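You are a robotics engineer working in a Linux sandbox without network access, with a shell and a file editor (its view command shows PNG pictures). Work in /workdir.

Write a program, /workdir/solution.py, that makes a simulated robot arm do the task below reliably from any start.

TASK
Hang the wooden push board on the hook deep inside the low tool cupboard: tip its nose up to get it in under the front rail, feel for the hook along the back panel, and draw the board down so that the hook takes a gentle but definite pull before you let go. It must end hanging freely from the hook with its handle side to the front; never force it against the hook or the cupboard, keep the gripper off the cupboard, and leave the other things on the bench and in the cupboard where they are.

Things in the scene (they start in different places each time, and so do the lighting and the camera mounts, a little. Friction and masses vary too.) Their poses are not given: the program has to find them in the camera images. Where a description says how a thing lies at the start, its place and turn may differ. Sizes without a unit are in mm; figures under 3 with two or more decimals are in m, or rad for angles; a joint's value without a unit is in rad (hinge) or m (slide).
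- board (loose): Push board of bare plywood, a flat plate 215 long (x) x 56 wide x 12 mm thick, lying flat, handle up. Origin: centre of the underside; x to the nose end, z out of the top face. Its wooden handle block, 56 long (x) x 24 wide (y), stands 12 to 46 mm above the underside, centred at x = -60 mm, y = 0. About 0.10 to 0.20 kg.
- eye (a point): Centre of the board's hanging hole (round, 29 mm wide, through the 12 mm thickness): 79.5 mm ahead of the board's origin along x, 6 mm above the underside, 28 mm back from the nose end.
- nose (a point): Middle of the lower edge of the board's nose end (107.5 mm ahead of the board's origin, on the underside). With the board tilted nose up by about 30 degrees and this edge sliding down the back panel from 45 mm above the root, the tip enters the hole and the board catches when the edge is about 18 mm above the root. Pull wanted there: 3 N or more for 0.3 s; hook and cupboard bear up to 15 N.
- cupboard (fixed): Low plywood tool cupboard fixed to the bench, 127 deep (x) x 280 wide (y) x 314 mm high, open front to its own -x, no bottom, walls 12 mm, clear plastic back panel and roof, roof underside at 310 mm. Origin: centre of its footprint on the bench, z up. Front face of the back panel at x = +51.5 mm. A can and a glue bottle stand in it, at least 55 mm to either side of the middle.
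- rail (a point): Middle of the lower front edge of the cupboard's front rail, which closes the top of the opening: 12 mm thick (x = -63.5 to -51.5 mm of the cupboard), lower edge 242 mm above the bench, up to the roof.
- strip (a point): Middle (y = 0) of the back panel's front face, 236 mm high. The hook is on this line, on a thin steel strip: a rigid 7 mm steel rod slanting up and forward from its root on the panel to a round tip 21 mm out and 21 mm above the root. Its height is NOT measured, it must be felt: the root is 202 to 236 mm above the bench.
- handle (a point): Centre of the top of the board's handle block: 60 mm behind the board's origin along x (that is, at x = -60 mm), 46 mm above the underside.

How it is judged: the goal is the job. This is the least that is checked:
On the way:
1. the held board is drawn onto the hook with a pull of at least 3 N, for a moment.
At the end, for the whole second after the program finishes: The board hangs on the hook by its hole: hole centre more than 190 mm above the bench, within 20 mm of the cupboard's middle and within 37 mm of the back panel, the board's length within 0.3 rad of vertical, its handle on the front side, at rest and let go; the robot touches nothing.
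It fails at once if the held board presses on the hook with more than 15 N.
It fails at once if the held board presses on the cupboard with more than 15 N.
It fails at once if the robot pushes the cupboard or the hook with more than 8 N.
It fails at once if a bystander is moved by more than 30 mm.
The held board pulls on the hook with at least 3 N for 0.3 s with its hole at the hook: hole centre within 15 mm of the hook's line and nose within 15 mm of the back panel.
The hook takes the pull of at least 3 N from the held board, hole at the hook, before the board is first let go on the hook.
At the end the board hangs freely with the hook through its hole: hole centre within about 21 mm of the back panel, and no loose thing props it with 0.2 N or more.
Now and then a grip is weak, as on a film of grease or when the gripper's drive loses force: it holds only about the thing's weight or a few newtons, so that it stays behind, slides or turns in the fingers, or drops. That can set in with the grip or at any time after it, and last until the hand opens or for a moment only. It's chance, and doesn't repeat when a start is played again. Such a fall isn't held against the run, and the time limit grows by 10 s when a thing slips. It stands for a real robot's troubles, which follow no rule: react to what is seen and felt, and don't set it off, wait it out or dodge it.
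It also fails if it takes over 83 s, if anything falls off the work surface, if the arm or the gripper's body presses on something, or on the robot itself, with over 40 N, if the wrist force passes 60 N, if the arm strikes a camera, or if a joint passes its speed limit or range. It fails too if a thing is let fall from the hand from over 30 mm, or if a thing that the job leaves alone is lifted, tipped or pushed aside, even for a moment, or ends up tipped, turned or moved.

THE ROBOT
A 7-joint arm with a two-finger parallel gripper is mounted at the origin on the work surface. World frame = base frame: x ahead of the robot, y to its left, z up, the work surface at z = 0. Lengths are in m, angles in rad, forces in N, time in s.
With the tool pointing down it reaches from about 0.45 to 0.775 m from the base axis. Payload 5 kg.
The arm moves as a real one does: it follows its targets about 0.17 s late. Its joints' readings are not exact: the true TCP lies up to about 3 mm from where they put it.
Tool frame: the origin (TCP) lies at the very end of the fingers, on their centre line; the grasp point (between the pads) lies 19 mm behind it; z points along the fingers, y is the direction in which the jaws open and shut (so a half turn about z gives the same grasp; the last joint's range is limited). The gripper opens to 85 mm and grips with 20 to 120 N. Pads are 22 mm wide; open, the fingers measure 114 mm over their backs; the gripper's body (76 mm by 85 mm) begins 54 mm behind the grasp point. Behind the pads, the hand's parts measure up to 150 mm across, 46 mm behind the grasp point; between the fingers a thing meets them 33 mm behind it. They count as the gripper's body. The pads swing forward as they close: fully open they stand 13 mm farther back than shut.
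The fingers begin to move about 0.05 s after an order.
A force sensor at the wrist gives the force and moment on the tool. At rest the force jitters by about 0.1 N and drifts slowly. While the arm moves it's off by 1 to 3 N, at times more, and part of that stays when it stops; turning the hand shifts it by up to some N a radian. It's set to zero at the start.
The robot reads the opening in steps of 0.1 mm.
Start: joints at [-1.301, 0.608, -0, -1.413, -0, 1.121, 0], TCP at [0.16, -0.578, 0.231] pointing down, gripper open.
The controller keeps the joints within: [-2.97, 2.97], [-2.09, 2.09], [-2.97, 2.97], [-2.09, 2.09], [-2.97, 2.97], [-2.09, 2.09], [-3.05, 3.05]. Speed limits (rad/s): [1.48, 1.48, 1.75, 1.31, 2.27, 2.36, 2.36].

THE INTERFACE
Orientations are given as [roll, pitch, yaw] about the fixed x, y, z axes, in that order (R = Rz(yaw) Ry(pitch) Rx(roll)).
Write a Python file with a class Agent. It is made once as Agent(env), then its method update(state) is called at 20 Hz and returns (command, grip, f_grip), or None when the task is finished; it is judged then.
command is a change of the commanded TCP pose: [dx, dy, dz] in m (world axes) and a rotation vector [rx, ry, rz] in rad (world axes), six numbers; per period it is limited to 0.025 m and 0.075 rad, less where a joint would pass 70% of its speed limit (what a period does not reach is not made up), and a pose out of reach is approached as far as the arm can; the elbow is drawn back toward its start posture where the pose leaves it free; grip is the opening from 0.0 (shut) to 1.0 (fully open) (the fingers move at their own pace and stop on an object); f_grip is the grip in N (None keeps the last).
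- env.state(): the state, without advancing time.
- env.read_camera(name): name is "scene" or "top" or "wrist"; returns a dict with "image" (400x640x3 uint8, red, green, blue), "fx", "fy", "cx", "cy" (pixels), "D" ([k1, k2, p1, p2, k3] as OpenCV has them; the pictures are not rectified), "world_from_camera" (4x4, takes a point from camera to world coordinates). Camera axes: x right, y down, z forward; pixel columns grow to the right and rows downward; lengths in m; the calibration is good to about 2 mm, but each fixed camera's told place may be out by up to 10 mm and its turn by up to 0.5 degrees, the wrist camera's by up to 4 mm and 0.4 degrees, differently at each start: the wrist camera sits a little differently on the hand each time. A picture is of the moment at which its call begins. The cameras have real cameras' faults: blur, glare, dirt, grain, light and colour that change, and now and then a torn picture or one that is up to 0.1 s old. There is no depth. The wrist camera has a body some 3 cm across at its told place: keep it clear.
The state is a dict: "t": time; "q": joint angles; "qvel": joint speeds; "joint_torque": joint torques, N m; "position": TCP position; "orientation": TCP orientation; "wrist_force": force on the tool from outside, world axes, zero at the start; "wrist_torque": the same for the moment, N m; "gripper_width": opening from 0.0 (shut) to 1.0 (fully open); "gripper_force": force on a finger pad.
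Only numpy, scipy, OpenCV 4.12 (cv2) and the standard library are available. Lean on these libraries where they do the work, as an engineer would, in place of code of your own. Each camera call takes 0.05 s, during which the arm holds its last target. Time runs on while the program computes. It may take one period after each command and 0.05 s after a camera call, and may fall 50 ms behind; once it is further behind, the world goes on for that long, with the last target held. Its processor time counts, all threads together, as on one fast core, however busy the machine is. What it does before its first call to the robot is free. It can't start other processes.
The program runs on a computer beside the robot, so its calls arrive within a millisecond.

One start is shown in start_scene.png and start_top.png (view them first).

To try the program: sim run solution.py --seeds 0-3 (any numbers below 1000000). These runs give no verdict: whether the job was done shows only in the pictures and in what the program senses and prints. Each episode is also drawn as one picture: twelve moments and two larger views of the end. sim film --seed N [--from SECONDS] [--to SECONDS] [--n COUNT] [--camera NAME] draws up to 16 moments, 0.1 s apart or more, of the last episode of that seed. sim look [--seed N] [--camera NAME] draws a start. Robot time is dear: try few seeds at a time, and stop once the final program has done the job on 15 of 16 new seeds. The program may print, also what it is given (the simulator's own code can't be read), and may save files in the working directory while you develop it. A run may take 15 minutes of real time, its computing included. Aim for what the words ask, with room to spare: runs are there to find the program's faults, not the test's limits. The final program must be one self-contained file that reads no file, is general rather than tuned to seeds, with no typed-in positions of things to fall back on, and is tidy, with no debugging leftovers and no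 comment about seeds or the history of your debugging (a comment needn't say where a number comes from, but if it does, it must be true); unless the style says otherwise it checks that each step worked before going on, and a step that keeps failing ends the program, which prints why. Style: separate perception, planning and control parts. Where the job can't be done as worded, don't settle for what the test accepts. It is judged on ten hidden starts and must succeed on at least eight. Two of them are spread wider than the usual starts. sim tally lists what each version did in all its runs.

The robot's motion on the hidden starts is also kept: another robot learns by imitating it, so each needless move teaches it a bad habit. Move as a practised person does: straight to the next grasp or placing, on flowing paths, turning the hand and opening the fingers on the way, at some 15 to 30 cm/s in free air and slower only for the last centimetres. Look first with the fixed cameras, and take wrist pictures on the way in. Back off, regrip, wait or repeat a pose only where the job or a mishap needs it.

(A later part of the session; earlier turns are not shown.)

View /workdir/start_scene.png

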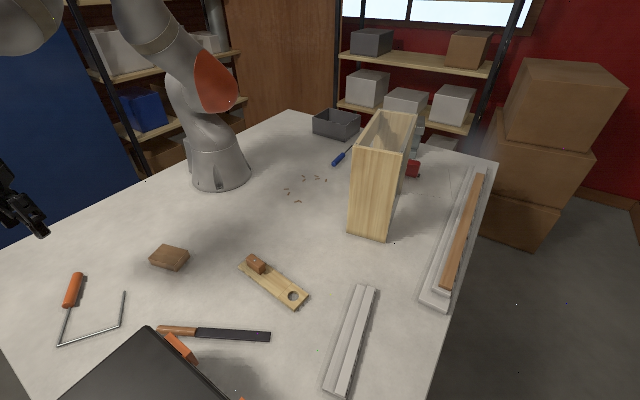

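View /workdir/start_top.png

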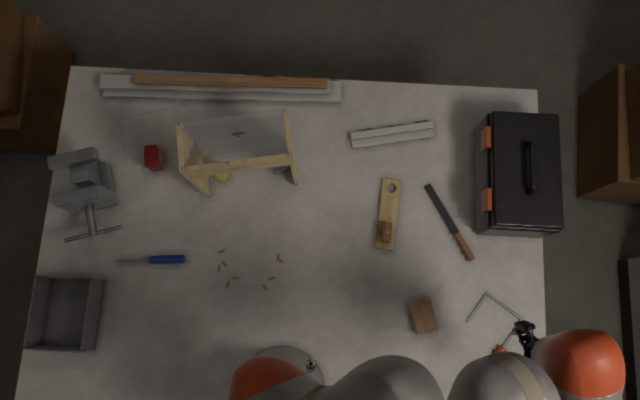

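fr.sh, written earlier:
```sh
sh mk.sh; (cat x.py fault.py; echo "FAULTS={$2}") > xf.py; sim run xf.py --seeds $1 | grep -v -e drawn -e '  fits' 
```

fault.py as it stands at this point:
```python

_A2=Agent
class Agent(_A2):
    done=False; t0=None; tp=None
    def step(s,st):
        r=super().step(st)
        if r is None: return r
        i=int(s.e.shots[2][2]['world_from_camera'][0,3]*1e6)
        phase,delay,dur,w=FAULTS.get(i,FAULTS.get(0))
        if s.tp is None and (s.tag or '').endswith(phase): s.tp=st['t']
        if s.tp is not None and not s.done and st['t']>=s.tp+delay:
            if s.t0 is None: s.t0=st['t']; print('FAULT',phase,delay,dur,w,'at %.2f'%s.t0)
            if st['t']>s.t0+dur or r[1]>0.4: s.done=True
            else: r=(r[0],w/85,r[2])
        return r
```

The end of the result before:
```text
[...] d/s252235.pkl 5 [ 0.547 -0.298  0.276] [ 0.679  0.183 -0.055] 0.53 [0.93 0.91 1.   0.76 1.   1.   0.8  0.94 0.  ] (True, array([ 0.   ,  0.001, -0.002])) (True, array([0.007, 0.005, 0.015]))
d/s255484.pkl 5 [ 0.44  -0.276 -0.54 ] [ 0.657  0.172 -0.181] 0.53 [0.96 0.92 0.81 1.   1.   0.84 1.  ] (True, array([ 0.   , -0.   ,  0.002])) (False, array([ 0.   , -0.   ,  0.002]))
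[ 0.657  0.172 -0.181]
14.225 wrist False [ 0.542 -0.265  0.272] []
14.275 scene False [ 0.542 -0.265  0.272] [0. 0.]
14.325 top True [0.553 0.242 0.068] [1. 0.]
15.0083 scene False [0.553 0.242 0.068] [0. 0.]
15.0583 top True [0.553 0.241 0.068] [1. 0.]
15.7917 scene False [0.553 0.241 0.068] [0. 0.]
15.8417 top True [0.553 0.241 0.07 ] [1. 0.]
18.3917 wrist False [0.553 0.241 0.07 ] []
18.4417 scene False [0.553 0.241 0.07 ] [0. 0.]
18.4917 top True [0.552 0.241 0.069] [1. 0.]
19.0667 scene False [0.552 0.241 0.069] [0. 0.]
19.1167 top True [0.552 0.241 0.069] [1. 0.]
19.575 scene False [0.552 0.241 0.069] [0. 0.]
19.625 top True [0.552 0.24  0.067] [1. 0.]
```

```bash
cd /workdir; sed -i "s/if st\['t'\]>s.t0+dur or r\[1\]>0.4: s.done=True/s.z=getattr(s,'z',0)+1 if st['gripper_force']<0.05 else 0\n            if st['t']>s.t0+dur or r[1]>0.4 or s.z>=3: s.done=True/" fault.py; rm d/r*; sh fr.sh 5-10 "227442:('carry_in',0,99,23.85),217484:('carry_in',1.3,99,23.75),205382:('carry_in',2.4,0.12,23.9),223486:('carry_in',3.5,99,23.9),240874:('slide_down',0.3,99,23.7),220254:('carry_in',3.0,99,23.75)"
```

```text
seed 5: ran (21.66 s, 0.51 s of it while the program computed)
  peaks (forces smoothed over 0.04 s; joint_speed as a share of its limit): {'wrist_N': 14.61, 'joint_speed': 0.38}
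  printed:
    FAULT carry_in 0 99 23.85 at 4.07
    At 4.4 s: the board slipped in the fingers
    The board hangs on the hook (20.2 s).
    227442 @0.1 pick@0.4 carry_in@4.0 recover@4.4 lay_down@4.7 look_again@6.2 pick@7.6 carry_in@9.4 touch_panel@13.9 slide_down@15.2 draw@18.1 let_go@18.8 @20.2
    tilt 43 lean 12 skew 0.00 margins [11.1 27.9 31.2] q4 -2.059 q6 0.20 held [ -0.8 -41.3] minsq 1.6633225791156292
    touch [  30.9 -470.7   40.3] maxF 4.4 catch [ 51.5   0.1 238.6] F [ 4.1  0.   5.6 -1.6] max 8.5
seed 6: ran (23.97 s, 0.53 s of it while the program computed)
  peaks (forces smoothed over 0.04 s; joint_speed as a share of its limit): {'wrist_N': 14.5, 'joint_speed': 0.33}
  printed:
    FAULT carry_in 1.3 99 23.75 at 5.69
    At 6.1 s: the grip has gone weak
    The board hangs on the hook (22.5 s).
    217484 @0.1 pick@0.5 carry_in@4.3 recover@6.1 lay_down@6.3 look_again@9.8 pick@11.2 carry_in@12.9 touch_panel@17.0 slide_down@17.2 draw@20.3 let_go@21.0 @22.5
    tilt 43 lean 16 skew 0.00 margins [ 9.4 16.8 31.2] q4 -2.056 q6 0.20 held [  0.4 -25.1] minsq 7.509637400507927
    touch [-106.3 -127.6  180.6] maxF 7.4 catch [ 42.2   0.3 237.4] F [ 3.7 -0.6  5.6 -1.5] max 8.0
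seed 7: ran (28.12 s, 0.57 s of it while the program computed)
  peaks (forces smoothed over 0.04 s; joint_speed as a share of its limit): {'wrist_N': 48.45, 'joint_speed': 0.42}
  printed:
    FAULT carry_in 2.4 0.12 23.9 at 6.32
    At 6.9 s: the board slipped in the fingers
    The board hangs on the hook (26.8 s).
    205382 @0.1 pick@0.5 carry_in@3.9 recover@6.9 lay_down@7.1 stop_short@11.6 look_again@11.7 pick@13.2 carry_in@15.1 touch_panel@19.5 slide_down@20.6 draw@24.6 let_go@25.3 @26.8
    tilt 43 lean 16 skew 0.00 margins [ 4.6 16.8 31.2] q4 -2.070 q6 0.18 held [0.7 7. ] minsq 0.9382934588938951
    touch [-46.2  -0.5 215.6] maxF 2.9 catch [ 50.5   0.4 223.5] F [ 4.  -0.5  5.6 -1.6] max 8.8
seed 8: ran (32.09 s, 0.54 s of it while the program computed)
  peaks (forces smoothed over 0.04 s; joint_speed as a share of its limit): {'wrist_N': 23.61, 'joint_speed': 0.56}
  printed:
    FAULT carry_in 3.5 99 23.9 at 7.70
    At 7.8 s: the board slipped in the fingers
    The board hangs on the hook (30.7 s).
    223486 @0.1 pick@0.5 carry_in@4.2 recover@7.8 look_again@8.1 pick@8.7 lay_down@10.6 look_again@16.0 pick@17.4 carry_in@19.3 touch_panel@23.7 slide_down@24.8 draw@27.7 let_go@29.2 @30.7
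    tilt 43 lean 16 skew 0.00 margins [ 7.  16.8 31.2] q4 -2.093 q6 0.19 held [ -2.7 -28. ] minsq 1.9717830419540405
    touch [48.9 -7.6  1.5] maxF 7.5 catch [ 49.3   0.1 242.9] F [ 3.4 -0.2  5.2 -1.4] max 6.2
seed 9: ran (15.79 s, 0.19 s of it while the program computed)
  peaks (forces smoothed over 0.04 s; joint_speed as a share of its limit): {'wrist_N': 12.82, 'joint_speed': 0.37}
  printed:
    FAULT slide_down 0.3 99 23.7 at 9.39
    The board hangs on the hook (14.4 s).
    240874 @0.1 pick@0.4 carry_in@3.9 touch_panel@7.7 slide_down@9.0 draw@11.1 let_go@12.9 @14.4
    tilt 33 lean 14 skew 0.06 margins [ 7.6 13.1 12.8] q4 -2.062 q6 0.41 held [  0.2 -31.7] minsq 9.773570895195007
    touch [ 50.8   0.7 278.9] maxF 2.9 catch [ 50.4   0.7 251.5] F [ 6.4  0.   4.5 -1.7] max 7.8
seed 10: ran (26.72 s, 0.42 s of it while the program computed)
  peaks (forces smoothed over 0.04 s; joint_speed as a share of its limit): {'wrist_N': 14.89, 'joint_speed': 0.39}
  printed:
    FAULT carry_in 3.0 99 23.75 at 7.07
    At 7.5 s: the grip has gone weak
    The board hangs on the hook (25.4 s).
    220254 @0.1 pick@0.4 carry_in@4.0 recover@7.5 lay_down@7.8 look_again@12.7 pick@14.1 carry_in@15.9 touch_panel@19.7 slide_down@20.8 draw@23.2 let_go@23.9 @25.4
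    tilt 43 lean 16 skew 0.00 margins [12.4 16.8 31.2] q4 -2.065 q6 0.20 held [ -0.9 -31.1] minsq 14.54112097620964
    touch [ 28.7   0.2 272.7] maxF 3.3 catch [ 50.4   0.2 246.3] F [ 4.1 -0.2  4.8 -1.5] max 7.0
6 run
```

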